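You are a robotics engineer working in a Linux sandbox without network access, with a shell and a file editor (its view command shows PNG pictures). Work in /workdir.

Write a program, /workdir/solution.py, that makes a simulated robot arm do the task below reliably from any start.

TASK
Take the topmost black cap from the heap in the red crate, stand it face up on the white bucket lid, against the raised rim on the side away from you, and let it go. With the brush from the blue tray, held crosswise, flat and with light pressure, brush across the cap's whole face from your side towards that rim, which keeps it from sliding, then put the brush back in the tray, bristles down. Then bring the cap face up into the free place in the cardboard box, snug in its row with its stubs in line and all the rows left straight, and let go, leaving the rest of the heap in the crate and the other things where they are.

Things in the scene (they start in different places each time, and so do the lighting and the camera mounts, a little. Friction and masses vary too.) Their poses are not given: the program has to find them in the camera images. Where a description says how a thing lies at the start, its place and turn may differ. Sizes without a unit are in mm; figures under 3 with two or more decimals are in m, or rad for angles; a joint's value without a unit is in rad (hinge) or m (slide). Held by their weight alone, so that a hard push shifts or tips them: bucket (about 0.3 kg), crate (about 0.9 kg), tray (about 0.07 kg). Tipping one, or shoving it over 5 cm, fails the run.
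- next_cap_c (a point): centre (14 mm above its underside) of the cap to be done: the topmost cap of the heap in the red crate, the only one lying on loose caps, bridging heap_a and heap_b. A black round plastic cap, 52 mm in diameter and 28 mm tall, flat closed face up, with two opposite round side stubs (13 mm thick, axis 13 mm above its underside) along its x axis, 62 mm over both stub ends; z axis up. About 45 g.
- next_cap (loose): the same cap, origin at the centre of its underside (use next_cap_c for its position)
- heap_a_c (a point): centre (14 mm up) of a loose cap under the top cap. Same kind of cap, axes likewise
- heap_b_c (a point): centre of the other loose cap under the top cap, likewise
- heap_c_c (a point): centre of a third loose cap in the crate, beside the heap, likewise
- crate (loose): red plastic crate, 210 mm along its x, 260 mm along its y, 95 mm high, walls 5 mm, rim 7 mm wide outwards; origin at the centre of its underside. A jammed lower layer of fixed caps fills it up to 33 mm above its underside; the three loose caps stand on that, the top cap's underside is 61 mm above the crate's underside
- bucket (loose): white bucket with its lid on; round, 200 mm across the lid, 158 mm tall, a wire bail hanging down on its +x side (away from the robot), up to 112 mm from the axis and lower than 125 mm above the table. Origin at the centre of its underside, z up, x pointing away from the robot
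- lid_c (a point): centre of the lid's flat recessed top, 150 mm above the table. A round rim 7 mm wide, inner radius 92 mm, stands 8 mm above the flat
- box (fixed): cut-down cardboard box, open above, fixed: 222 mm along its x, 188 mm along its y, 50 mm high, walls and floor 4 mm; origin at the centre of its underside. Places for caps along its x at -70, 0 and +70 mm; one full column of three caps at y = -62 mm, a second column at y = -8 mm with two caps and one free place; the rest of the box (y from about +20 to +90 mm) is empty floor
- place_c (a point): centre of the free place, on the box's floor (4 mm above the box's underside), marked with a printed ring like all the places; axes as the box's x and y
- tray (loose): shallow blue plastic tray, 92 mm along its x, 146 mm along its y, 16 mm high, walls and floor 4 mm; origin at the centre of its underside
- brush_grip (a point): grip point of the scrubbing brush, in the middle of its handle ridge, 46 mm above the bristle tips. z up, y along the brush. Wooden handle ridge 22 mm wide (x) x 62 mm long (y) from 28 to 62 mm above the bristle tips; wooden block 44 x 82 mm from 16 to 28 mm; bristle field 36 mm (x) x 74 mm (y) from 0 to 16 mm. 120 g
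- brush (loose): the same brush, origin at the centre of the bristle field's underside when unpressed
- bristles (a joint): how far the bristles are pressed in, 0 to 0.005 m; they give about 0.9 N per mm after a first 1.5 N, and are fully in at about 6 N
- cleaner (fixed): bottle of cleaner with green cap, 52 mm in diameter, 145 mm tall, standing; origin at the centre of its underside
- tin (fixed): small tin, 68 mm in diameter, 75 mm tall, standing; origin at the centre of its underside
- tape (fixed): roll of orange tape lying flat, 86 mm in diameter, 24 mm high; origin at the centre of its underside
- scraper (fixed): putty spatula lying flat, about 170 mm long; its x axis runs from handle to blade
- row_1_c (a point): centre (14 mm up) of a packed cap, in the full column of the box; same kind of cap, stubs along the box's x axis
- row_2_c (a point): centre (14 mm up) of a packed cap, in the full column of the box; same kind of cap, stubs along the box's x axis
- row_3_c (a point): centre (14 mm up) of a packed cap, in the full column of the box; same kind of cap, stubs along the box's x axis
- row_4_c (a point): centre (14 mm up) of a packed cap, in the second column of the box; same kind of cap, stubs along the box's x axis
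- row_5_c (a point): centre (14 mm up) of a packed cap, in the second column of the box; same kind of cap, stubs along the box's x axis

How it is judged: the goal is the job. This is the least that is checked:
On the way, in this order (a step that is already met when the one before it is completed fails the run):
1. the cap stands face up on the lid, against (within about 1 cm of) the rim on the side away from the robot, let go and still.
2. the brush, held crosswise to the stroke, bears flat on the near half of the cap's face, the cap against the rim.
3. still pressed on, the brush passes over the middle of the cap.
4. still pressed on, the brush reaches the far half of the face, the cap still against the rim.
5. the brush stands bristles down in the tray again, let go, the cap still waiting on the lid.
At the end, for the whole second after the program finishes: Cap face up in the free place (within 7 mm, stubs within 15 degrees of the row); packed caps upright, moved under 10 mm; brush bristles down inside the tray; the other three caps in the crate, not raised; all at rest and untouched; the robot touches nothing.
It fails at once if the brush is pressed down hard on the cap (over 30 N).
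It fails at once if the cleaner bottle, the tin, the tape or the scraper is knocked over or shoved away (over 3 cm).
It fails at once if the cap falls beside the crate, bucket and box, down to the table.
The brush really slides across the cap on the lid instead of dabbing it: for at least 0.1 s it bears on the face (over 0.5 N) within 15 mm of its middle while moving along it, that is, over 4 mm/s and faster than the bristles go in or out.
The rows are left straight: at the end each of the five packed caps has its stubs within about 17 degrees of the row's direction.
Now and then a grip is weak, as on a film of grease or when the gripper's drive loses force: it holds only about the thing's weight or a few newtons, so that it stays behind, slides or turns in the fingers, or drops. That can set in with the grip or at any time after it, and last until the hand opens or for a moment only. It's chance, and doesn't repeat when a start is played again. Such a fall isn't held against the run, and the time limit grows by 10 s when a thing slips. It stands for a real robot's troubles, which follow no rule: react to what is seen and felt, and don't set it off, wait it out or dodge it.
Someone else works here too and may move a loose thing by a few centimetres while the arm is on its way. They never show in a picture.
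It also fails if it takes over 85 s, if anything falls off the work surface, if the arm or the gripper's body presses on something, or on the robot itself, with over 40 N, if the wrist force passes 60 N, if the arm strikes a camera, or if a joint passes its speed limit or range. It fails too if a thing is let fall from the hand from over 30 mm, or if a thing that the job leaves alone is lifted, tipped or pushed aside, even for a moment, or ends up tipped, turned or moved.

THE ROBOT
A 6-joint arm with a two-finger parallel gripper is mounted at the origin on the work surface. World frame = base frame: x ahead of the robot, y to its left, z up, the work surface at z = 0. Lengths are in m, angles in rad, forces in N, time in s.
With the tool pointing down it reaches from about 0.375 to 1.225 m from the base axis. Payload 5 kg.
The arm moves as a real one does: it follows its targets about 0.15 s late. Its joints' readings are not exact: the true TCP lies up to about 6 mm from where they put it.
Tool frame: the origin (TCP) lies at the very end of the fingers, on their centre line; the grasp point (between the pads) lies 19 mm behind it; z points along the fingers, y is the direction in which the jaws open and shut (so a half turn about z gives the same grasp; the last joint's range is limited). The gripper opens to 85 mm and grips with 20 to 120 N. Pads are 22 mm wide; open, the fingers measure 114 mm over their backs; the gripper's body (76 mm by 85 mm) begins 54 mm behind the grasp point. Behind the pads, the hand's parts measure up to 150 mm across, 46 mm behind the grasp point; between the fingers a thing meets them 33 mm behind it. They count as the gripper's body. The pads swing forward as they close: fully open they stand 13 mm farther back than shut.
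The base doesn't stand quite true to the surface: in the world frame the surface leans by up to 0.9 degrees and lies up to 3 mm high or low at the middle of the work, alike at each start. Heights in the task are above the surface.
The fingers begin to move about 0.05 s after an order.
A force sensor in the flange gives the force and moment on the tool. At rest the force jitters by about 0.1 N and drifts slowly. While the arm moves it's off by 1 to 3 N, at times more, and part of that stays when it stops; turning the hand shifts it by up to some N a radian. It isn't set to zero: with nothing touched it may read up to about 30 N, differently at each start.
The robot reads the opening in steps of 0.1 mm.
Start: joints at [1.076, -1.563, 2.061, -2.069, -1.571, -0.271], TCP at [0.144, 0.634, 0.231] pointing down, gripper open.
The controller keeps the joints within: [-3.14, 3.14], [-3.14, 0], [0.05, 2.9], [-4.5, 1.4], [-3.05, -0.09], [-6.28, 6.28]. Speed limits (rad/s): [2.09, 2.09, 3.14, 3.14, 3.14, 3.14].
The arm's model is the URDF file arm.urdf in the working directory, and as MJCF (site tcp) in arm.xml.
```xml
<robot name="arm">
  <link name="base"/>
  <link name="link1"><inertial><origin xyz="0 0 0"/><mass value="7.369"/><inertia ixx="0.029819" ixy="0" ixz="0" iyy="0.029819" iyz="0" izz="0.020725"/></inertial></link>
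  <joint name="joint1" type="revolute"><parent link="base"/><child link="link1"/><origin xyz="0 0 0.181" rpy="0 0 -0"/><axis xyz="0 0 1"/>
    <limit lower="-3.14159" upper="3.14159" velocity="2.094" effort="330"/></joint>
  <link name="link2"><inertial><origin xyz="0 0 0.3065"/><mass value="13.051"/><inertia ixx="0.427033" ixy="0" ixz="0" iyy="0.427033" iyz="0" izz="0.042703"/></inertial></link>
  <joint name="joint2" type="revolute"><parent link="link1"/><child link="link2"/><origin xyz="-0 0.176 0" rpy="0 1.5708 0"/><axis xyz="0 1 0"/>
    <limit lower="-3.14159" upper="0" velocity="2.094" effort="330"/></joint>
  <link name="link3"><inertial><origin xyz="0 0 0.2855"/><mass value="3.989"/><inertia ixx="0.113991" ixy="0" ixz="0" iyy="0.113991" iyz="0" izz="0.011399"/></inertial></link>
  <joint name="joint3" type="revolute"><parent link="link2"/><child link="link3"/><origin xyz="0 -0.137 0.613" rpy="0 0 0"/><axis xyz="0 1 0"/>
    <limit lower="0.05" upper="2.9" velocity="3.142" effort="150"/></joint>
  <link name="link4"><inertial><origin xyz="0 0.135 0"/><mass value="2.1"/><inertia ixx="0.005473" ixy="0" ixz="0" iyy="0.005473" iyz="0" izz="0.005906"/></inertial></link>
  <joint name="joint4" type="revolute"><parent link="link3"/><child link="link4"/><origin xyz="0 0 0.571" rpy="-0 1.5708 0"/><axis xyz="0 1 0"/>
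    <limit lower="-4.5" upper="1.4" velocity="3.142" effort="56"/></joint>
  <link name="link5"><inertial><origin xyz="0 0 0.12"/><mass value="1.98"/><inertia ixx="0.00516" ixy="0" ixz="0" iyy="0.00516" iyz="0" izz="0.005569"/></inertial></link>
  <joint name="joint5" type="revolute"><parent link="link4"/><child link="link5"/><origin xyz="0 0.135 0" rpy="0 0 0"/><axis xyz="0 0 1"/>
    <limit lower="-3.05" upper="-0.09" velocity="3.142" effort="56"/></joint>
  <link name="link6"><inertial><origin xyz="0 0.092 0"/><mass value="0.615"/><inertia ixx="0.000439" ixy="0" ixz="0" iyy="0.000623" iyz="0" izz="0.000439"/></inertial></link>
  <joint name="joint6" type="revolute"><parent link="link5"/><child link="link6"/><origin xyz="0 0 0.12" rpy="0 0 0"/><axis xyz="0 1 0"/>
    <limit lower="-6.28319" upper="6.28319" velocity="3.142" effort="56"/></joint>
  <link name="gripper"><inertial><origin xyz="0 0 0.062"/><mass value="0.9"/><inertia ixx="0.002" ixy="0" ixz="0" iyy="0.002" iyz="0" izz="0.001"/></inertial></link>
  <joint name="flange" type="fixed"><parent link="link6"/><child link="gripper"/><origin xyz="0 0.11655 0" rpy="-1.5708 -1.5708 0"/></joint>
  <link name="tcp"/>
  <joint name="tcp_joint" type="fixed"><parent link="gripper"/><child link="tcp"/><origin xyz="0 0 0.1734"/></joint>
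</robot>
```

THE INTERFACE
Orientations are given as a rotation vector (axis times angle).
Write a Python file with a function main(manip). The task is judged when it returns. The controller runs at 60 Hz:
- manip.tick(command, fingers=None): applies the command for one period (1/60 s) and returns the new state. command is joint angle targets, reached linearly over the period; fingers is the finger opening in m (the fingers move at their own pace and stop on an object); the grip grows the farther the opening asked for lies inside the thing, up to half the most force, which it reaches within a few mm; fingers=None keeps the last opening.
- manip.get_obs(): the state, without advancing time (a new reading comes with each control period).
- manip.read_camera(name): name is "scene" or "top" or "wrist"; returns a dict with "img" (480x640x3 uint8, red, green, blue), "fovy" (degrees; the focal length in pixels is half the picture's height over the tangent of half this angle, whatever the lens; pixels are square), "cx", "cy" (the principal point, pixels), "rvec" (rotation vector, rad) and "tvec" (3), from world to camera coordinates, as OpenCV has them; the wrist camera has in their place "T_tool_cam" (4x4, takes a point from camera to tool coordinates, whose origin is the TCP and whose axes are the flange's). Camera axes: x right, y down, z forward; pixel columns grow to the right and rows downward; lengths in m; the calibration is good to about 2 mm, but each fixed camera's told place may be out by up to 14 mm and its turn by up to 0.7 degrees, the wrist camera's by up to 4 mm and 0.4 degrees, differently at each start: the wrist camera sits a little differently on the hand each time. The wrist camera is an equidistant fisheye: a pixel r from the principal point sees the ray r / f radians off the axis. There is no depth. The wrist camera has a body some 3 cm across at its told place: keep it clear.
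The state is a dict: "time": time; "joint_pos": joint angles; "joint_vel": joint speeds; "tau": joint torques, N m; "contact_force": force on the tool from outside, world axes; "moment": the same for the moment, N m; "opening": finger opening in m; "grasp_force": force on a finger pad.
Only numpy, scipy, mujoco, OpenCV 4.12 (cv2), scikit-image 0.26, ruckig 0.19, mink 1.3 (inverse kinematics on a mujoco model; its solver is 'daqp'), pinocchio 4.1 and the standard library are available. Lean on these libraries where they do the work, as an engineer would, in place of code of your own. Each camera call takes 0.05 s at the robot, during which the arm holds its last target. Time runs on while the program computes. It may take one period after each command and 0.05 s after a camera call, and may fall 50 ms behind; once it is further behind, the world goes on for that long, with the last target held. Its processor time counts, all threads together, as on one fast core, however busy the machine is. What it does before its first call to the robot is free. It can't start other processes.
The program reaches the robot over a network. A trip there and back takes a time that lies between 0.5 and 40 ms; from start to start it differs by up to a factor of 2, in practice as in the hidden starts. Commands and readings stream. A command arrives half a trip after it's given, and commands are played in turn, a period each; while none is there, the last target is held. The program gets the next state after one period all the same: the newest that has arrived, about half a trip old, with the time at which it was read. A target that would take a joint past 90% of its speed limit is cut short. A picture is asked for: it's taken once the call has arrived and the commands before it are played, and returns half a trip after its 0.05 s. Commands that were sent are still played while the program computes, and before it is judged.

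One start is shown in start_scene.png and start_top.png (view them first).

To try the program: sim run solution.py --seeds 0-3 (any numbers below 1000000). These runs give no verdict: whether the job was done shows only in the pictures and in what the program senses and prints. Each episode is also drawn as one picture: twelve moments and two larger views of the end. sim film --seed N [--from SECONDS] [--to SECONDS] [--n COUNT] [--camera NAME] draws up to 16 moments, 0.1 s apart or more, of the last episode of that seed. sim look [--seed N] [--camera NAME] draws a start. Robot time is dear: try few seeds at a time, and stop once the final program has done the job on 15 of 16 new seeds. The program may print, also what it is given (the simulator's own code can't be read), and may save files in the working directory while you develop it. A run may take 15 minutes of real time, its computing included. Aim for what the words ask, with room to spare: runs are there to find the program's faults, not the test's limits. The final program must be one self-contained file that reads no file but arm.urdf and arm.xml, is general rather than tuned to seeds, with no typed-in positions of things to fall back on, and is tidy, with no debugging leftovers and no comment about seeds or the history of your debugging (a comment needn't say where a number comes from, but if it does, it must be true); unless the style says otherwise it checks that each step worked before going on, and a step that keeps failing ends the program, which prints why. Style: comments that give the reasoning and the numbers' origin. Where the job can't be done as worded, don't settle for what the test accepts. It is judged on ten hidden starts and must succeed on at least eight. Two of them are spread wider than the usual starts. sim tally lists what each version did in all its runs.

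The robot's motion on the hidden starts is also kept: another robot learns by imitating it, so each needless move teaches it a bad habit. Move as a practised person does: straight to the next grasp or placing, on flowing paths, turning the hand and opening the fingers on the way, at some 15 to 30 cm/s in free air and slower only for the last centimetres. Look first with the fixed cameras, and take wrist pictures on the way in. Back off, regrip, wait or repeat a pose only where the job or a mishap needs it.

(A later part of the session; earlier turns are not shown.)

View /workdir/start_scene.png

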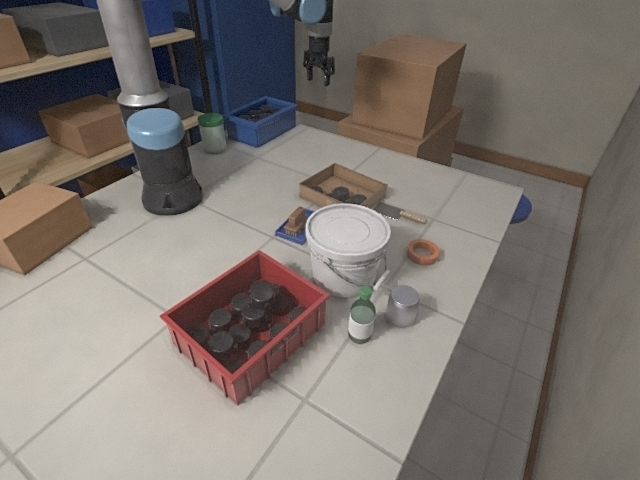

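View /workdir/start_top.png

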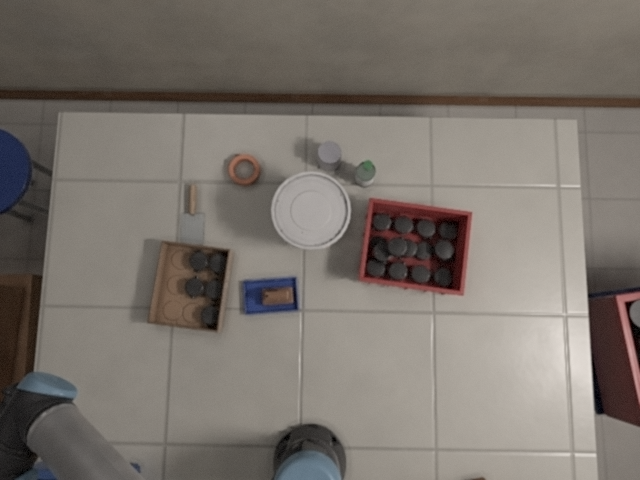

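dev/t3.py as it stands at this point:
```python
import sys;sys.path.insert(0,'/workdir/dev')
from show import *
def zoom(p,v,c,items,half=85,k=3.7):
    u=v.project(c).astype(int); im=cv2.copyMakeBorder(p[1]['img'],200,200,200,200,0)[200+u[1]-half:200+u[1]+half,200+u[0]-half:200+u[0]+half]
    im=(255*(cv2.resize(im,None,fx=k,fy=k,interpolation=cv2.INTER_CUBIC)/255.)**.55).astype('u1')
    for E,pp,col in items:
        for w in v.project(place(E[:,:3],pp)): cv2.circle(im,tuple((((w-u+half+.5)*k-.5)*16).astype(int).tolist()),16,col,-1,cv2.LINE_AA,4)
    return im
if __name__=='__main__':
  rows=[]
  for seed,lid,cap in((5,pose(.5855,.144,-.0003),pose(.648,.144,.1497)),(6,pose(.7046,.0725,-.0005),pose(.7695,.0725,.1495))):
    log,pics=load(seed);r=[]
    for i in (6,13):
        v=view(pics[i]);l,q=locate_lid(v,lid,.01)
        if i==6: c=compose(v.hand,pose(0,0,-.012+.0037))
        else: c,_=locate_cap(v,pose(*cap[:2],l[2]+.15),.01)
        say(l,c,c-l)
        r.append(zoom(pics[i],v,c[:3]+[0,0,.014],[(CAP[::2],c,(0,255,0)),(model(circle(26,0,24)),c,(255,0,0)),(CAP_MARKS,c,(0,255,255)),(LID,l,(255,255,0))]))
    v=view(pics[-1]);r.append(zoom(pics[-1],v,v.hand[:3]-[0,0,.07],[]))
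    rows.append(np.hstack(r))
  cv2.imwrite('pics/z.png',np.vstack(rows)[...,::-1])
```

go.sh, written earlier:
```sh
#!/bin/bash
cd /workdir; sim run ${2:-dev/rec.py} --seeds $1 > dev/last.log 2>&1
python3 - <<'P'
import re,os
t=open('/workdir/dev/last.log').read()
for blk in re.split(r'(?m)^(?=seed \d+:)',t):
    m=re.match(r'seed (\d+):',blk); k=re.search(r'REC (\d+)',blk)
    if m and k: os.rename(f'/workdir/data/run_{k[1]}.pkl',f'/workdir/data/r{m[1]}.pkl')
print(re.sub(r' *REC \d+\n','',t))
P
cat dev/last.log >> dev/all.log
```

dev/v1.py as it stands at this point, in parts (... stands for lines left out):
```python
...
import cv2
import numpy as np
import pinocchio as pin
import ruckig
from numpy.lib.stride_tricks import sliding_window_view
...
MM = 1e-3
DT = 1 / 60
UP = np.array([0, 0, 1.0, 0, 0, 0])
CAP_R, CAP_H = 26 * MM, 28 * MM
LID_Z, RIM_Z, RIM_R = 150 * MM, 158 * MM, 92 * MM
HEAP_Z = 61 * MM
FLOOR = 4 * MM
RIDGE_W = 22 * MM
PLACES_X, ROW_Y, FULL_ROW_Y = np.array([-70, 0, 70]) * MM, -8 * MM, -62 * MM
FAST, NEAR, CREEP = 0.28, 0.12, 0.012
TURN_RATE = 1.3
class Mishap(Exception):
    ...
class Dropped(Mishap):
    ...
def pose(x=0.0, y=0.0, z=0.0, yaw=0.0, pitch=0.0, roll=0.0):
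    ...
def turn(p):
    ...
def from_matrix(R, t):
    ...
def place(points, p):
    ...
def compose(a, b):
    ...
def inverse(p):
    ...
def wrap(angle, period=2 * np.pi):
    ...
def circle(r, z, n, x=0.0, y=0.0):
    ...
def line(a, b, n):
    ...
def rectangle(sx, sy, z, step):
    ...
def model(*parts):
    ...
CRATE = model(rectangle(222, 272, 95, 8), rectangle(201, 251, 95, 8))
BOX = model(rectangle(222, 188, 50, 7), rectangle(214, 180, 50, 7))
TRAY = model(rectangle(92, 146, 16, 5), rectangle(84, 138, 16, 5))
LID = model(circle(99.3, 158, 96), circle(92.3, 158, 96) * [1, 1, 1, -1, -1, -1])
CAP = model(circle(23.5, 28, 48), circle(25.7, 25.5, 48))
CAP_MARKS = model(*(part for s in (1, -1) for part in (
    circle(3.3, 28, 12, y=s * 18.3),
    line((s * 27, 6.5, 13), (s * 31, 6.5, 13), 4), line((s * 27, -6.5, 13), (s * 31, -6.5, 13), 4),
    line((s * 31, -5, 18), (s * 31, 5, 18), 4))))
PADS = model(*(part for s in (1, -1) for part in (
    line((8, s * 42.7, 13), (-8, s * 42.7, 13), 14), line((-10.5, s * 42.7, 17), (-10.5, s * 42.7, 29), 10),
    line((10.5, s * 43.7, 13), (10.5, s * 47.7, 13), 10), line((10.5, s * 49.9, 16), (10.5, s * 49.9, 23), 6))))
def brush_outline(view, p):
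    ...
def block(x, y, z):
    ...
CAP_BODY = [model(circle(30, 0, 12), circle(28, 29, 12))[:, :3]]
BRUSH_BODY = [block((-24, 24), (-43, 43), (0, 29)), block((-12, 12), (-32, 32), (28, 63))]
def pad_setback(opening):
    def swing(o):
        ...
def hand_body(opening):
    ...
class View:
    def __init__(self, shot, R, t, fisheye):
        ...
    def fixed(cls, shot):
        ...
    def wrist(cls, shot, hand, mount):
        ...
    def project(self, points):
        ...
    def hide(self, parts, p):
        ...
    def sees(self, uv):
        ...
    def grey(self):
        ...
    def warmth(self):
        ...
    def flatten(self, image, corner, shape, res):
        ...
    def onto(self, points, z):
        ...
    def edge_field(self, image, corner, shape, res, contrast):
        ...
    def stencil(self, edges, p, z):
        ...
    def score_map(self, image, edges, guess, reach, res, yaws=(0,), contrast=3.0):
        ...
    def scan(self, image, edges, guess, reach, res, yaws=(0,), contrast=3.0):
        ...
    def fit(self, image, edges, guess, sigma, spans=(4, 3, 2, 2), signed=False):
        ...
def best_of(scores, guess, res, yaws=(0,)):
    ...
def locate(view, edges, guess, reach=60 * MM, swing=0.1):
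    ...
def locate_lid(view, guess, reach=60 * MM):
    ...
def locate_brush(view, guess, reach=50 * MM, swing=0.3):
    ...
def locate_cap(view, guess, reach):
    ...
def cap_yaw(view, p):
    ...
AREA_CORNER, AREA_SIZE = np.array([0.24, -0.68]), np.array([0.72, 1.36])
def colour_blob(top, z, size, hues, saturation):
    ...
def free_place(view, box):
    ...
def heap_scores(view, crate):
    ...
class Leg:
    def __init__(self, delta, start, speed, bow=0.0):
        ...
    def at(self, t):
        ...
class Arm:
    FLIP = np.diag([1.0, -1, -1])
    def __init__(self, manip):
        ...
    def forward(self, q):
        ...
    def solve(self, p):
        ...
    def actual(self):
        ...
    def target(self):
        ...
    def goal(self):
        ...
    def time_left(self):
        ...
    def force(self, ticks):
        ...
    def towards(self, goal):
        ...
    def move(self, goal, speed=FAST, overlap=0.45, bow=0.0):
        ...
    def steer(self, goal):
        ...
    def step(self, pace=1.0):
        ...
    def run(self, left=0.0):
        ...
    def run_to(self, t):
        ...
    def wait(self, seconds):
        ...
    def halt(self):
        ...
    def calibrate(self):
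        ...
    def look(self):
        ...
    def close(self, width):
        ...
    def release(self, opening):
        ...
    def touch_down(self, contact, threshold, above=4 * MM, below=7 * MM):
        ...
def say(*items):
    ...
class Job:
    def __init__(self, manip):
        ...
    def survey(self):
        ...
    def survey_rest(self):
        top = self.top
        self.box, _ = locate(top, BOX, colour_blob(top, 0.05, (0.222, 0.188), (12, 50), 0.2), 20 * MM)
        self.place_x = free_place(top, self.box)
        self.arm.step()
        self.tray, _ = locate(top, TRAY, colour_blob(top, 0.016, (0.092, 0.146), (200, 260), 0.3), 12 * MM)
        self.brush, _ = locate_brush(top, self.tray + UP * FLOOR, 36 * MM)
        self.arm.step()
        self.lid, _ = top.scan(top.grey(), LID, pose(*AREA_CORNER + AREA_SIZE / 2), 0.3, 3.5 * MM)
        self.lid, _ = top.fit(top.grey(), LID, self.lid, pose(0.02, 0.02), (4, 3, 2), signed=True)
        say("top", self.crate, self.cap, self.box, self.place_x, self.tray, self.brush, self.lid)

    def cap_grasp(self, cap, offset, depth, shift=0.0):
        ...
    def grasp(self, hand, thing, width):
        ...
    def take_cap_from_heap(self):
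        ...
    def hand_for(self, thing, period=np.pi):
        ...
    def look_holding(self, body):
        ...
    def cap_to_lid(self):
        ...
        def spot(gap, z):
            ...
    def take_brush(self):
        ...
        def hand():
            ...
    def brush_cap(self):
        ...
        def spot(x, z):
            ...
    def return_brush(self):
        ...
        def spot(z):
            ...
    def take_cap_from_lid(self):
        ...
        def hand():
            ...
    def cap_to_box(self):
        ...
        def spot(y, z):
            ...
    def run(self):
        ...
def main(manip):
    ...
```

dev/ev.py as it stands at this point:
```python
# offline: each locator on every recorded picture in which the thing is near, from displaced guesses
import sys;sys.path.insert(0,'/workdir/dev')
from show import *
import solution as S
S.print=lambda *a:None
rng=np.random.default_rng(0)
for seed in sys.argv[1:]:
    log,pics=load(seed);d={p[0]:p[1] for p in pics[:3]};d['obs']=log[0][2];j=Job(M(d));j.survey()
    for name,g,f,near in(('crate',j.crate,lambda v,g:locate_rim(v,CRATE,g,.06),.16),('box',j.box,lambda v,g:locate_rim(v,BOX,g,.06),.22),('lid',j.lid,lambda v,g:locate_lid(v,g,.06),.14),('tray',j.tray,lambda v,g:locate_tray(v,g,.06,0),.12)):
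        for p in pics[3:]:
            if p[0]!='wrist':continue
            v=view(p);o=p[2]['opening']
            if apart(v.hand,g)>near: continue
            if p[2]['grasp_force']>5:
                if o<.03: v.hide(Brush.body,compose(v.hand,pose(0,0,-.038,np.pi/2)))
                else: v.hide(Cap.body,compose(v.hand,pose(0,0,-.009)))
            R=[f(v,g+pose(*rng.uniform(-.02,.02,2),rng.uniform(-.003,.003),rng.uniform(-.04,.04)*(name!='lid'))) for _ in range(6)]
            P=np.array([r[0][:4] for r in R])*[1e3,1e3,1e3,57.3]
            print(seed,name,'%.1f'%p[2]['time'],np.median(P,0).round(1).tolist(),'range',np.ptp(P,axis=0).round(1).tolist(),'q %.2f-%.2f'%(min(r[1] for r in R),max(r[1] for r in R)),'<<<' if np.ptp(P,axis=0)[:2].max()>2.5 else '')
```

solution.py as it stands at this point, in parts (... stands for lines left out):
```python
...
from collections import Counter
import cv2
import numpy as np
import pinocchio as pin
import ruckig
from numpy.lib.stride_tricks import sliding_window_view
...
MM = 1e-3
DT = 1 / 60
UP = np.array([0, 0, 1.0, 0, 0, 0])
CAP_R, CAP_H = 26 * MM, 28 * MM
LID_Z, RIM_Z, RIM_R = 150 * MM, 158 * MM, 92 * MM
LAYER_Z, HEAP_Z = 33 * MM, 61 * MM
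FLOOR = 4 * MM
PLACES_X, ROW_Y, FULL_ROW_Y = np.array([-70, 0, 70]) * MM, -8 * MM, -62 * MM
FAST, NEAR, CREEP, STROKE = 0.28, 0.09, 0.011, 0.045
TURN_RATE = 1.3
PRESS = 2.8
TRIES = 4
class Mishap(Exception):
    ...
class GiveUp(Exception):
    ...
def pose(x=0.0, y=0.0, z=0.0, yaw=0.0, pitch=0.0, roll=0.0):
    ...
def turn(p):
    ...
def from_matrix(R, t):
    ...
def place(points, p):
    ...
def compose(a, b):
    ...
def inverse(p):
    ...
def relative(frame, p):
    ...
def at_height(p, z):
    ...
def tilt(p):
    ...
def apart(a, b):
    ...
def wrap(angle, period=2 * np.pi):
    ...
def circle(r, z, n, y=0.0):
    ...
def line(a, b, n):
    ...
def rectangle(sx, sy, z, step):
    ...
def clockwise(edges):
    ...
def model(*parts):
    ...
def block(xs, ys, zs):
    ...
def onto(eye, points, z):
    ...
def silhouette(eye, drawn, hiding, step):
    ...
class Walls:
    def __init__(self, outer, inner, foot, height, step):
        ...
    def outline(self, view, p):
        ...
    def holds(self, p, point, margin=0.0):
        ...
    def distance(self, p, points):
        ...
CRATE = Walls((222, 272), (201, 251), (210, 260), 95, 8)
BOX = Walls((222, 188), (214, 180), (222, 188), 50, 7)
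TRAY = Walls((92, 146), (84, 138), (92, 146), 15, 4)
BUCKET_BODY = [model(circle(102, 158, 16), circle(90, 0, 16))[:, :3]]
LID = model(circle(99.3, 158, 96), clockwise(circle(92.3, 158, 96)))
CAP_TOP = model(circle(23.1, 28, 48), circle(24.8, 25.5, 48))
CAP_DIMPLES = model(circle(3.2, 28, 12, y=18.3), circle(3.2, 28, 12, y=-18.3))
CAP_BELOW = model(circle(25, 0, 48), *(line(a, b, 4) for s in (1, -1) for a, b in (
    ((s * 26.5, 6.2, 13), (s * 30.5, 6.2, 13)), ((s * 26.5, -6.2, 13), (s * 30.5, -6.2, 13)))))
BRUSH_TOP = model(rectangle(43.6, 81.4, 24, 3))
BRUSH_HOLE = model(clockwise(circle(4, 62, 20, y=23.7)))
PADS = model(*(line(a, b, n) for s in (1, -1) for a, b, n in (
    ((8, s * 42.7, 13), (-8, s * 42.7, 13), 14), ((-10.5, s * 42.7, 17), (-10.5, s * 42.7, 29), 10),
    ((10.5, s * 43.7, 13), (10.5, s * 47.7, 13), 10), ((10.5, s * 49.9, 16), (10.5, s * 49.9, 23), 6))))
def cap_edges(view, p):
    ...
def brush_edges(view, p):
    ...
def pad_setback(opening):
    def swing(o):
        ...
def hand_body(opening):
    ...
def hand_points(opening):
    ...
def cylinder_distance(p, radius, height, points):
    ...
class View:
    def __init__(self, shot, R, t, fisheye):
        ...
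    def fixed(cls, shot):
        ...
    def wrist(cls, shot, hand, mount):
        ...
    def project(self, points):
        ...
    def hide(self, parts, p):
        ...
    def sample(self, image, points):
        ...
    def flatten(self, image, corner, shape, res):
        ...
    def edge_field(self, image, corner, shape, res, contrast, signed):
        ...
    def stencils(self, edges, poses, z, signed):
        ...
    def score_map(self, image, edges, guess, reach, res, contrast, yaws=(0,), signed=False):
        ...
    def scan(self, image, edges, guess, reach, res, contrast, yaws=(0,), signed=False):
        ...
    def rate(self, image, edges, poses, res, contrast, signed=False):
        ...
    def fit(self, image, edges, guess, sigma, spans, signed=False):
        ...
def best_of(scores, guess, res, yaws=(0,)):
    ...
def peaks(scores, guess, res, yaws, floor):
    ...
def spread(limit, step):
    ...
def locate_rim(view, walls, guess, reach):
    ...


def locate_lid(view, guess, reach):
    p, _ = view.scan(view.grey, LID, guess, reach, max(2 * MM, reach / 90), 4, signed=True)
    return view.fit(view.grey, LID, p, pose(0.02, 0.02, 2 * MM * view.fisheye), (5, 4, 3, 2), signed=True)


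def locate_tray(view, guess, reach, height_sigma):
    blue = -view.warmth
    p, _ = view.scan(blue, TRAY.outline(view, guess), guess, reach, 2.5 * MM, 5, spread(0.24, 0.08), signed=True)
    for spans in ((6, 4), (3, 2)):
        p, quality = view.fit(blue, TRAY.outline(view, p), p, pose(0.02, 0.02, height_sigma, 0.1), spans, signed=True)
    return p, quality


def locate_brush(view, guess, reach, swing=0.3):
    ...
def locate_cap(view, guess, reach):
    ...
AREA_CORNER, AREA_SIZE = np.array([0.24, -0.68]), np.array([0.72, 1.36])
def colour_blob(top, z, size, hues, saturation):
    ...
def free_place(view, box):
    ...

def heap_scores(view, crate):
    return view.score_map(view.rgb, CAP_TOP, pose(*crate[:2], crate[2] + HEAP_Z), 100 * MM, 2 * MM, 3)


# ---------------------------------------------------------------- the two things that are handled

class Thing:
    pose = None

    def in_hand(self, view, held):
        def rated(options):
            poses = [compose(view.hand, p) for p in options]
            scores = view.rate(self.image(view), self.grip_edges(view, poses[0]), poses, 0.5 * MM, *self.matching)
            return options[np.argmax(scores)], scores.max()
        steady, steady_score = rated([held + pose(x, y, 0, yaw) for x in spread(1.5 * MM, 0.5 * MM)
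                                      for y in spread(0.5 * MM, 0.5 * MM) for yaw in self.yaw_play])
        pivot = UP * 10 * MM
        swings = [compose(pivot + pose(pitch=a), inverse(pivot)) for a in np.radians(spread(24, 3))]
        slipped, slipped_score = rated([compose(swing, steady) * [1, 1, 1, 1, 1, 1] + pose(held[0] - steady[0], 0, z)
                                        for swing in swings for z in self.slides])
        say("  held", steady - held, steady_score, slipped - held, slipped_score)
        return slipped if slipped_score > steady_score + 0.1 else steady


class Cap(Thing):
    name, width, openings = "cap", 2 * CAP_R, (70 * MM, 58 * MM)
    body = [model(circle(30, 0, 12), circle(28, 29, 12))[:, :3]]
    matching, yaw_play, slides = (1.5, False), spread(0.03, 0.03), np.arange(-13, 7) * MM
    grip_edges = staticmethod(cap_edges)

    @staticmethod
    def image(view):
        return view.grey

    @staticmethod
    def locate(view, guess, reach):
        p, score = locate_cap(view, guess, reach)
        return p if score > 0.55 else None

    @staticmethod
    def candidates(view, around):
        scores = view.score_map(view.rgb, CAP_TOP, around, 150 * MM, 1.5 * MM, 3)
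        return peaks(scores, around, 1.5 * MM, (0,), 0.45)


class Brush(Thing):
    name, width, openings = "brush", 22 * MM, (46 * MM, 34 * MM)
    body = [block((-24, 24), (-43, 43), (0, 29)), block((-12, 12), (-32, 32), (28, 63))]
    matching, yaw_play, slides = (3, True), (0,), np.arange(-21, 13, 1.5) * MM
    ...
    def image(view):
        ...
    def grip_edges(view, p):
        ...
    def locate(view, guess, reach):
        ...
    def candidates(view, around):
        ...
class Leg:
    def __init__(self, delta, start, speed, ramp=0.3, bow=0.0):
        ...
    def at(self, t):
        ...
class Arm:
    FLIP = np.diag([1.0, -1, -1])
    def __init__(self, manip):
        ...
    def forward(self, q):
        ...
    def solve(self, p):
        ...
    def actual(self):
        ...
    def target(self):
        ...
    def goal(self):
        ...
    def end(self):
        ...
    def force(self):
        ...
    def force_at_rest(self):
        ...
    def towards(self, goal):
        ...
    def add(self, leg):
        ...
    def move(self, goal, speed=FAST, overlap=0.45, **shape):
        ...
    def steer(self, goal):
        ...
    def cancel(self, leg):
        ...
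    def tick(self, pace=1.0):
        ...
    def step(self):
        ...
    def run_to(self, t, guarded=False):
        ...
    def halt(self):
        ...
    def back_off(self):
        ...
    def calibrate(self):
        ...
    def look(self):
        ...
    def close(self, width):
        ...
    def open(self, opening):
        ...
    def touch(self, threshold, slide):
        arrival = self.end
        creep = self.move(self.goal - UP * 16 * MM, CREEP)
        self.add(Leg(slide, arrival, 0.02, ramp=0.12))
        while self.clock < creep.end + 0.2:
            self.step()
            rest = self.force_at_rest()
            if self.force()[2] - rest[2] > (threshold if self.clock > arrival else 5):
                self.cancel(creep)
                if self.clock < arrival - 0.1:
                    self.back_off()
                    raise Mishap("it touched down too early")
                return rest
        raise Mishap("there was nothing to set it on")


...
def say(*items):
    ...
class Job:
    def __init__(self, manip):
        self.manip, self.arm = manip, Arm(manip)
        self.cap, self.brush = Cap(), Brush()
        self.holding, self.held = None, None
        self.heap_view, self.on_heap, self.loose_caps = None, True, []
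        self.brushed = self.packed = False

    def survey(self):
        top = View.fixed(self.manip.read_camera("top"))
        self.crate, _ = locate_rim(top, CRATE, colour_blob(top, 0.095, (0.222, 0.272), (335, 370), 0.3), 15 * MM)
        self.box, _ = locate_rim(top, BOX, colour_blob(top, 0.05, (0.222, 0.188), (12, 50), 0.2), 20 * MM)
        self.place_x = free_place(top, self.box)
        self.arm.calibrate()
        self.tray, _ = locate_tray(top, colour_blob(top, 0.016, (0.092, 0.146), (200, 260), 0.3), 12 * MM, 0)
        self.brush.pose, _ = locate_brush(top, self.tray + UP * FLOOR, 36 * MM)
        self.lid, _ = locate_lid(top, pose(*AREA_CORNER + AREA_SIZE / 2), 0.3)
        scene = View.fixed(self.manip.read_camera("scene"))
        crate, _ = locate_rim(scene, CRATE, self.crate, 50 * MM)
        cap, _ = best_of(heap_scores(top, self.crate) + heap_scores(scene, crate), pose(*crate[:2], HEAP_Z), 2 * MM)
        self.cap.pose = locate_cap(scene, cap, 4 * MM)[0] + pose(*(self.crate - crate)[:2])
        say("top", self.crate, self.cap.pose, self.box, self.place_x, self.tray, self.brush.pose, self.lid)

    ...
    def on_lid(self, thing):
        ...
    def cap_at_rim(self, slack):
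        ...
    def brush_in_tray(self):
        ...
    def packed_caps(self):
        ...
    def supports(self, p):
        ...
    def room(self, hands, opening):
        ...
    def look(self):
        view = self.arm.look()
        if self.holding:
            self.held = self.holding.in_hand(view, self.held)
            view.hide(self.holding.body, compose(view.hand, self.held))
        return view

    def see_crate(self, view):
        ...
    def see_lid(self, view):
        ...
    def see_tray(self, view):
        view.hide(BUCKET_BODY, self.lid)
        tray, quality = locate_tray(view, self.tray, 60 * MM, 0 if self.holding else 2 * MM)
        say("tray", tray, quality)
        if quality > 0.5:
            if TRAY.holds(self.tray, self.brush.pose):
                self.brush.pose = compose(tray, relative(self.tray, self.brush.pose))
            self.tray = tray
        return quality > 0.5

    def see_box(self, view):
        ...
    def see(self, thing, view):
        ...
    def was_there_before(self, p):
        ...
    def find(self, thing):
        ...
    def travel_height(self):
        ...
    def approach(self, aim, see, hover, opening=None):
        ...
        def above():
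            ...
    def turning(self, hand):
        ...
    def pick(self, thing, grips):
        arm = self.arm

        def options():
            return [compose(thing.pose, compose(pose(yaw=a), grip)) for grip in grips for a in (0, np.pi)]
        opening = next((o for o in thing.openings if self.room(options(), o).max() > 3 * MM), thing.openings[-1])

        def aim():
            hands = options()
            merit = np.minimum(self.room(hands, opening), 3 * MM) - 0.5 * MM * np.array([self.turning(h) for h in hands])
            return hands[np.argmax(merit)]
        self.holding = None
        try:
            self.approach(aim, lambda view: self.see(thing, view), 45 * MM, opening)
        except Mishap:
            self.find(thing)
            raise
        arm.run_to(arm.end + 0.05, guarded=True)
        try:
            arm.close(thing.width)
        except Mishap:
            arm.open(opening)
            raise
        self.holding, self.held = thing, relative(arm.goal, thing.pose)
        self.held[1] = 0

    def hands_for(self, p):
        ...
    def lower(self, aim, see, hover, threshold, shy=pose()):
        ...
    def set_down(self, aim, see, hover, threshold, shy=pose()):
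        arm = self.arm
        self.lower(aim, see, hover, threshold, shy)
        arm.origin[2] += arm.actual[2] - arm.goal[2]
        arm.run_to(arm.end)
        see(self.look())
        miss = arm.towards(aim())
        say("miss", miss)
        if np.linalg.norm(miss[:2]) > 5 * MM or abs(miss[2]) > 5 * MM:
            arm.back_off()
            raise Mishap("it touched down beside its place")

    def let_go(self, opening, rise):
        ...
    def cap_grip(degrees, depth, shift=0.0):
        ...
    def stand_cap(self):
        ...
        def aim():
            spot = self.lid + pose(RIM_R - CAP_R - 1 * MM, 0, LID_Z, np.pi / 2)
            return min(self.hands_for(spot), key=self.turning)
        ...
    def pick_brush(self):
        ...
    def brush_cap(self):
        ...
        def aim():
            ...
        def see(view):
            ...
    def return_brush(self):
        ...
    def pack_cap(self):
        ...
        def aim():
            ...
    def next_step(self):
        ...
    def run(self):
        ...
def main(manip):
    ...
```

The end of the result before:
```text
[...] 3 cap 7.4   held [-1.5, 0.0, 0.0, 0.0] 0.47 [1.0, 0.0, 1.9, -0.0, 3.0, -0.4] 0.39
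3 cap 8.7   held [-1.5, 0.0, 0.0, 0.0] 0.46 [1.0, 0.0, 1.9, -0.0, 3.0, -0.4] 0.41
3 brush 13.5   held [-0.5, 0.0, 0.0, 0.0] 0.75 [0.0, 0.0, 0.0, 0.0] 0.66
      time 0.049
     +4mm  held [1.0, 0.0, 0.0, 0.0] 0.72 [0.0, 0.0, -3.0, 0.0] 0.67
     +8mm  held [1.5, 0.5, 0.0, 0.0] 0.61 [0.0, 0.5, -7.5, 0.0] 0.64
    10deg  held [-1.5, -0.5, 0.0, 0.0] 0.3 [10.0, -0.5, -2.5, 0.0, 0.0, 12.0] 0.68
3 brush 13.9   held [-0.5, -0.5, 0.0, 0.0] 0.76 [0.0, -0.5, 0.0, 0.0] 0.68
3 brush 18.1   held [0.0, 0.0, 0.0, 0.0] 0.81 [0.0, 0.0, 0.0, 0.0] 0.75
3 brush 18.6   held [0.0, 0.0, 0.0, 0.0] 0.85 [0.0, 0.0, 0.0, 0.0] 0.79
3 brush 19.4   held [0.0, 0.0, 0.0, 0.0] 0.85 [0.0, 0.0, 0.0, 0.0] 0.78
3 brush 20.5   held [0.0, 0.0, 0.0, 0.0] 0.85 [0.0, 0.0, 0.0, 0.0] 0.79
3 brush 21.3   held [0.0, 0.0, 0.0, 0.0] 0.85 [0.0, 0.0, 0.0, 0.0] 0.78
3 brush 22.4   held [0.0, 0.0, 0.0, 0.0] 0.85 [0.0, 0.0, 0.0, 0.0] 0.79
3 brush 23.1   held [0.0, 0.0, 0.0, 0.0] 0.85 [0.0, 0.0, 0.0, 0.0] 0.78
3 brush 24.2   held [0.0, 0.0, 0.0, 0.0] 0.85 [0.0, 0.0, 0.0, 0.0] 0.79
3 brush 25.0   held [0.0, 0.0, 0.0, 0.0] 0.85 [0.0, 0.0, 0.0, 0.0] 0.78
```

```bash
cd /workdir; cat > dev/t10.py <<'E'
import sys,time;sys.path.insert(0,'/workdir/dev')
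from t3 import *
ims=[]
for seed,ts,y in((0,(25.5,26.0,27.4),43),(1,(26.4,26.8,28.5),-43)):
    log,pics=load(seed)
    for t in ts:
        p=min(pics,key=lambda p:abs(p[2]['time']-t));v=view(p);c=compose(v.hand,pose(-.005,0,-.0103,np.radians(y)))
        ims.append(zoom(p,v,c[:3]+[0,0,.014],[(cap_edges(v,c),c,(0,255,0))],90,3.4));print(p[2]['opening'])
cv2.imwrite('pics/z.png',np.vstack([np.hstack(ims[:3]),np.hstack(ims[3:])])[...,::-1])
E
python3 dev/t10.py
```

View /workdir/pics/z.png

```text
0.049862
0.049862
0.049862
0.049862
0.049862
0.049862
```

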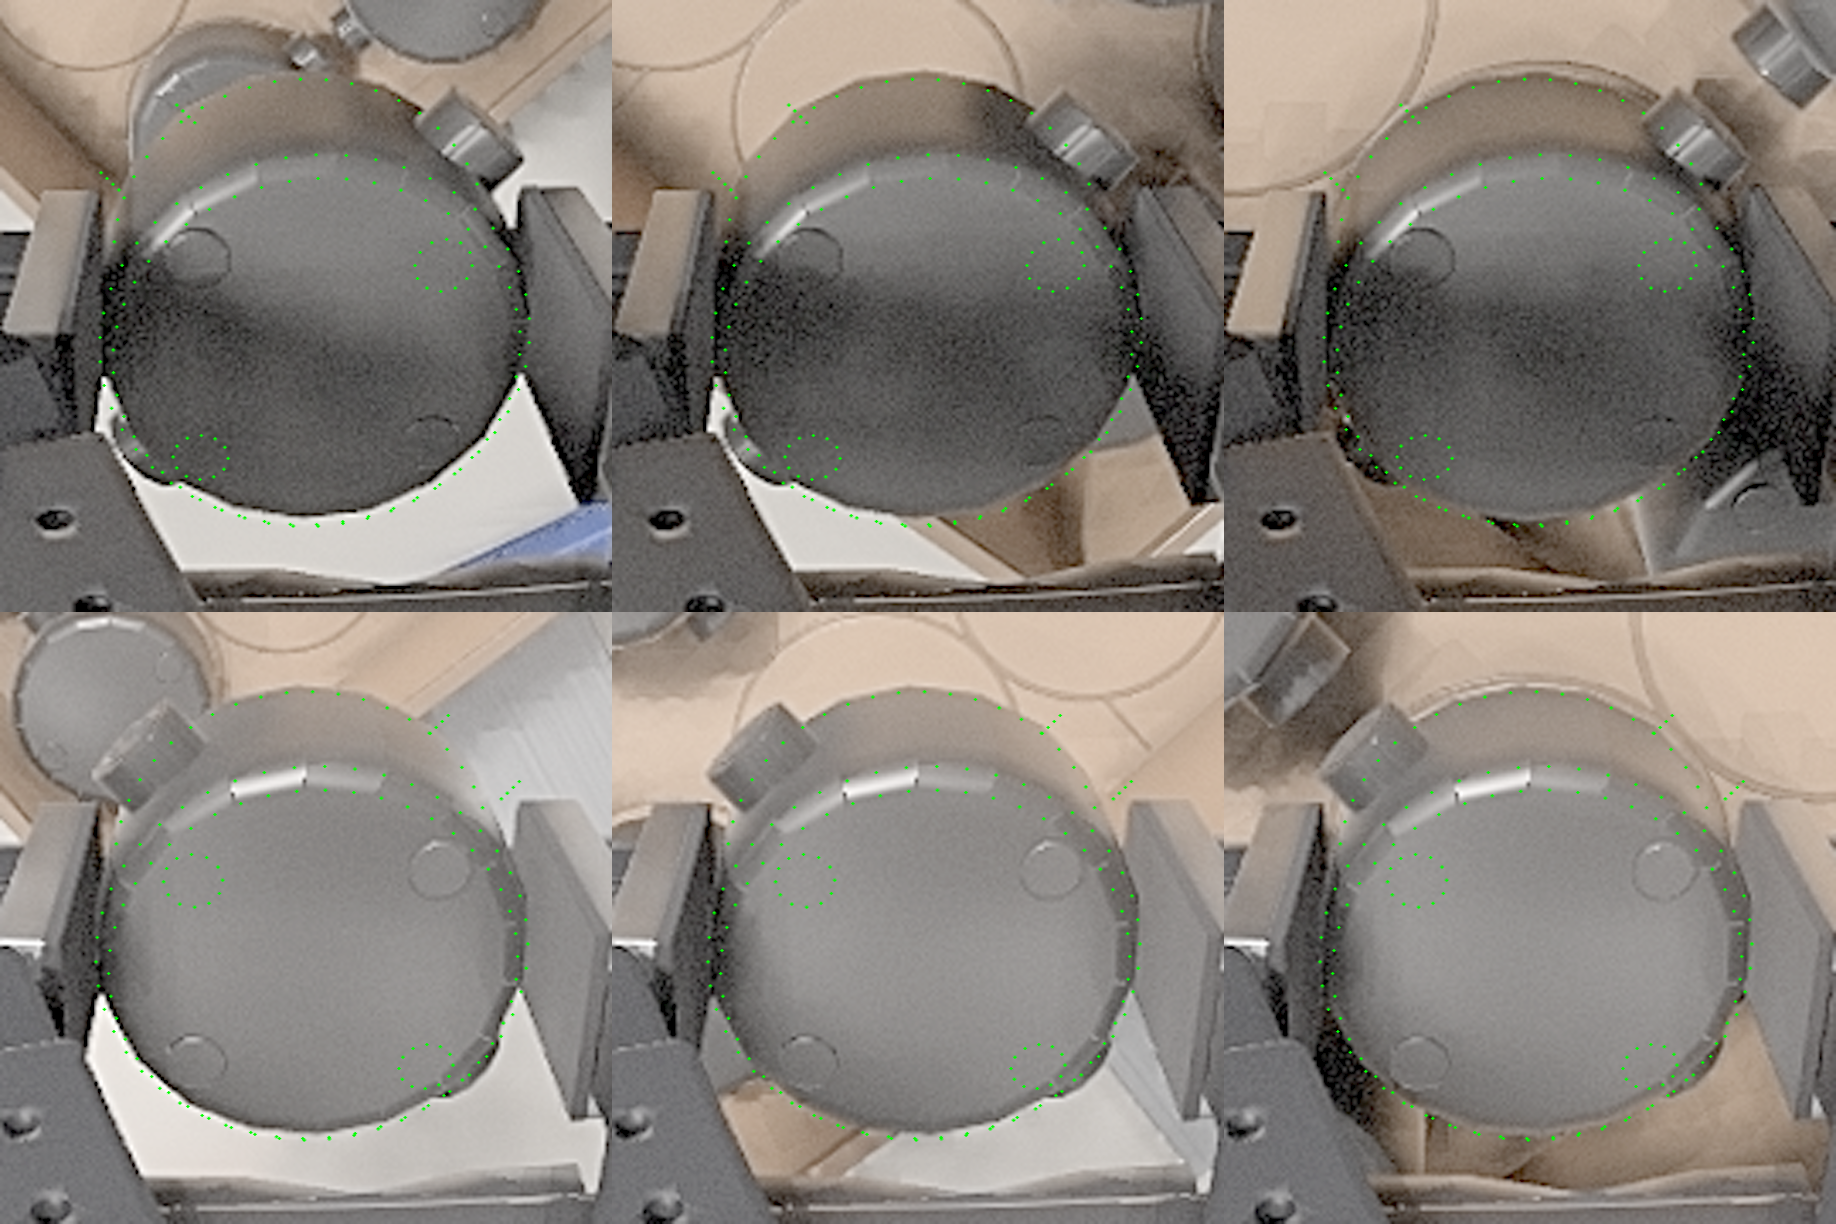

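```bash
cd /workdir; python3 - <<'E'
s=open('solution.py').read()
a=s.index("class Thing:");b=s.index("class Cap(Thing)")
s=s[:a]+'''class Thing:
    pose = None

    def in_hand(self, view, gripped):
        edges = self.grip_edges(view, compose(view.hand, gripped))

        def best(options):
            scores = view.rate(self.image(view), edges, [compose(view.hand, p) for p in options], 0.5 * MM, *self.matching)
            return options[np.argmax(scores)], scores.max()
        steady, steady_score = best([gripped + pose(x, y, 0, yaw) for x in spread(1.5 * MM, 0.5 * MM)
                                     for y in spread(0.5 * MM, 0.5 * MM) for yaw in self.yaw_play])
        pivot, start = UP * 10 * MM, np.r_[gripped[0], steady[1:]]
        swung = [compose(pivot + pose(pitch=a), start - pivot) for a in np.radians(spread(24, 4))]
        slipped, slipped_score = best([p + UP * z for p in swung for z in self.slides])
        has_slipped = slipped_score > steady_score + self.margin
        say("  held", steady - gripped, steady_score, slipped - gripped, slipped_score, "SLIP" * int(has_slipped))
        return (slipped if has_slipped else steady), has_slipped


'''+s[b:]
s=s.replace("matching, yaw_play, slides = (1.5, False), spread(0.03, 0.03), np.arange(-13, 7) * MM","matching, margin, yaw_play, slides = (1.5, False), 0.08, spread(0.03, 0.03), np.arange(-13, 7) * MM")
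s=s.replace("matching, yaw_play, slides = (3, True), (0,),","matching, margin, yaw_play, slides = (3, True), 0.03, (0,),")
s=s.replace('''            self.held = self.holding.in_hand(view, self.held)
            view.hide(self.holding.body, compose(view.hand, self.held))
''','''            self.held, slipped = self.holding.in_hand(view, self.gripped)
            if slipped:
                self.gripped = self.held
            view.hide(self.holding.body, compose(view.hand, self.held))
            self.arm.step()
''')
s=s.replace('''        self.holding, self.held = thing, relative(arm.goal, thing.pose)
        self.held[1] = 0
''','''        self.holding = thing
        self.held = self.gripped = relative(arm.goal, thing.pose) * [1, 0, 1, 1, 1, 1]
''').replace("self.holding, self.held = None, None","self.holding = self.held = self.gripped = None")
s=s.replace("def locate_tray(view, guess, reach, height_sigma):","def locate_tray(view, guess, reach):").replace("pose(0.02, 0.02, height_sigma, 0.1)","pose(0.02, 0.02, 0, 0.1)").replace("0.3), 12 * MM, 0)","0.3), 12 * MM)")
s=s.replace("locate_tray(view, self.tray, 60 * MM, 0 if self.holding else 2 * MM)","locate_tray(view, at_height(self.tray, self.lid[2]), 60 * MM)")
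s=s.replace('''                if self.clock < arrival - 0.1:
                    self.back_off()
                    raise Mishap("it touched down too early")
''','''                if self.actual[2] > creep_from + 10 * MM:
                    self.back_off()
                    raise Mishap("it touched down too early")
''').replace("        arrival = self.end\n","        arrival, creep_from = self.end, self.goal[2]\n")
s=s.replace("if np.linalg.norm(miss[:2]) > 5 * MM or abs(miss[2]) > 5 * MM:","if np.linalg.norm(miss[:2]) > 4.5 * MM:")
s=s.replace("RIM_R - CAP_R - 1 * MM, 0, LID_Z","RIM_R - CAP_R - 1.7 * MM, 0, LID_Z")
open('solution.py','w').write(s)
E
sed -i 's/locate_tray(v,g,.06,0)/locate_tray(v,g,.06)/' dev/ev.py
dev/go.sh 7-14 > dev/o.txt; grep -E '^seed.*ran|peaks|touch|gap|packed|load|SLIP|: |Error|File|option' dev/o.txt | grep -v -E 'printed|drawn'
```

```text
seed 7: ran (30.05 s)
  peaks (forces smoothed over 0.04 s; joint_speed as a share of its limit): {'wrist_N': 20.62, 'joint_speed': 0.43}
      8.3 touch -1.19
      8.9   gap [63.6, 1.2, 150.0, -90.6]
     15.4 touch -0.52
     16.7 load 1.28 2.26 2.93 3.63
     20.3 touch 0.1
     27.4 touch 0.26
     28.5 packed [-0.1, 1.7, 3.2, 177.4]
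seed 8: ran (33.47 s)
  peaks (forces smoothed over 0.04 s; joint_speed as a share of its limit): {'wrist_N': 21.71, 'joint_speed': 0.45}; upsets: ['bucket was moved 16 mm at 8.6 s']
      9.5 touch -0.81
     10.4 stand_cap: it touched down beside its place
     12.2 touch -0.65
     12.8   gap [63.8, -0.3, 150.0, -87.6]
     19.2 touch -1.22
     20.6 load 1.08 2.35 2.81 3.7
     24.1 touch -0.6
     30.8 touch 1.76
     32.0 packed [-0.8, 0.8, 3.6, -1.0]
seed 9: ran (31.3 s)
  peaks (forces smoothed over 0.04 s; joint_speed as a share of its limit): {'wrist_N': 18.26, 'joint_speed': 0.36}; upsets: ['bucket was moved 22 mm at 7.5 s']
      7.8 touch 8.13
      9.0 stand_cap: it touched down beside its place
     10.7 touch 0.31
     11.3   gap [64.0, 0.8, 150.0, -90.4]
     16.8 touch -0.1
     18.2 load 1.43 2.41 2.92 3.65
     21.4 touch 0.11
     28.6 touch -0.8
     29.8 packed [-1.3, 0.4, 3.2, -1.1]
seed 10: ran (30.64 s)
  peaks (forces smoothed over 0.04 s; joint_speed as a share of its limit): {'wrist_N': 13.68, 'joint_speed': 0.33}
      8.8 touch -1.6
      9.3   gap [64.0, 0.5, 150.0, 54.0]
     15.8 touch -0.18
     17.2 load 1.05 2.41 2.93 3.55
     20.7 touch -0.15
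     28.0 touch 0.04
     29.1 packed [-0.7, -0.2, 3.0, 0.8]
seed 11: ran (30.47 s, 0.05 s of it while the program computed)
  peaks (forces smoothed over 0.04 s; joint_speed as a share of its limit): {'wrist_N': 14.34, 'joint_speed': 0.51}
      9.5 touch -1.96
     10.1   gap [64.5, 1.5, 150.0, -88.5]
     16.4 touch -0.95
     17.8 load 1.17 2.5 2.72 3.36
     21.2 touch -0.36
     27.8 touch 1.11
     29.0 packed [1.3, 0.9, 1.3, -1.3]
seed 12: ran (30.59 s)
  peaks (forces smoothed over 0.04 s; joint_speed as a share of its limit): {'wrist_N': 15.69, 'joint_speed': 0.51}
      9.1 touch -0.92
      9.7   gap [63.3, 1.5, 150.0, 88.7]
     16.2 touch -0.19
     17.5 load 1.53 2.13 2.92 3.73
     21.1 touch 0.59
     27.9 touch 0.21
     29.1 packed [-0.9, -0.4, 2.9, -1.6]
seed 13: ran (38.9 s)
  peaks (forces smoothed over 0.04 s; joint_speed as a share of its limit): {'wrist_N': 19.89, 'joint_speed': 0.47}; upsets: ['bucket was moved 32 mm at 2.9 s']
      8.7 touch -2.76
      9.3   gap [64.4, 0.4, 150.0, 89.6]
     15.0 touch -1.59
     16.4 load 1.4 2.46 2.81 3.7
     19.7 touch -1.18
     27.9 pack_cap: the goal is not where it should be
     31.1 pack_cap: the goal is not where it should be
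     34.3 pack_cap: the goal is not where it should be
     37.6 pack_cap: the goal is not where it should be
     37.6 stopped: pack_cap failed 4 times
seed 14: ran (29.02 s)
  peaks (forces smoothed over 0.04 s; joint_speed as a share of its limit): {'wrist_N': 15.7, 'joint_speed': 0.48}
      8.4 touch -1.67
      9.0   gap [63.0, 0.9, 150.0, 90.6]
     15.0 touch -0.4
     16.4 load 1.36 2.36 2.72 3.46
     19.7 touch -0.0
     26.4 touch 0.55
     27.5 packed [-0.8, -0.3, 3.6, -1.5]
```

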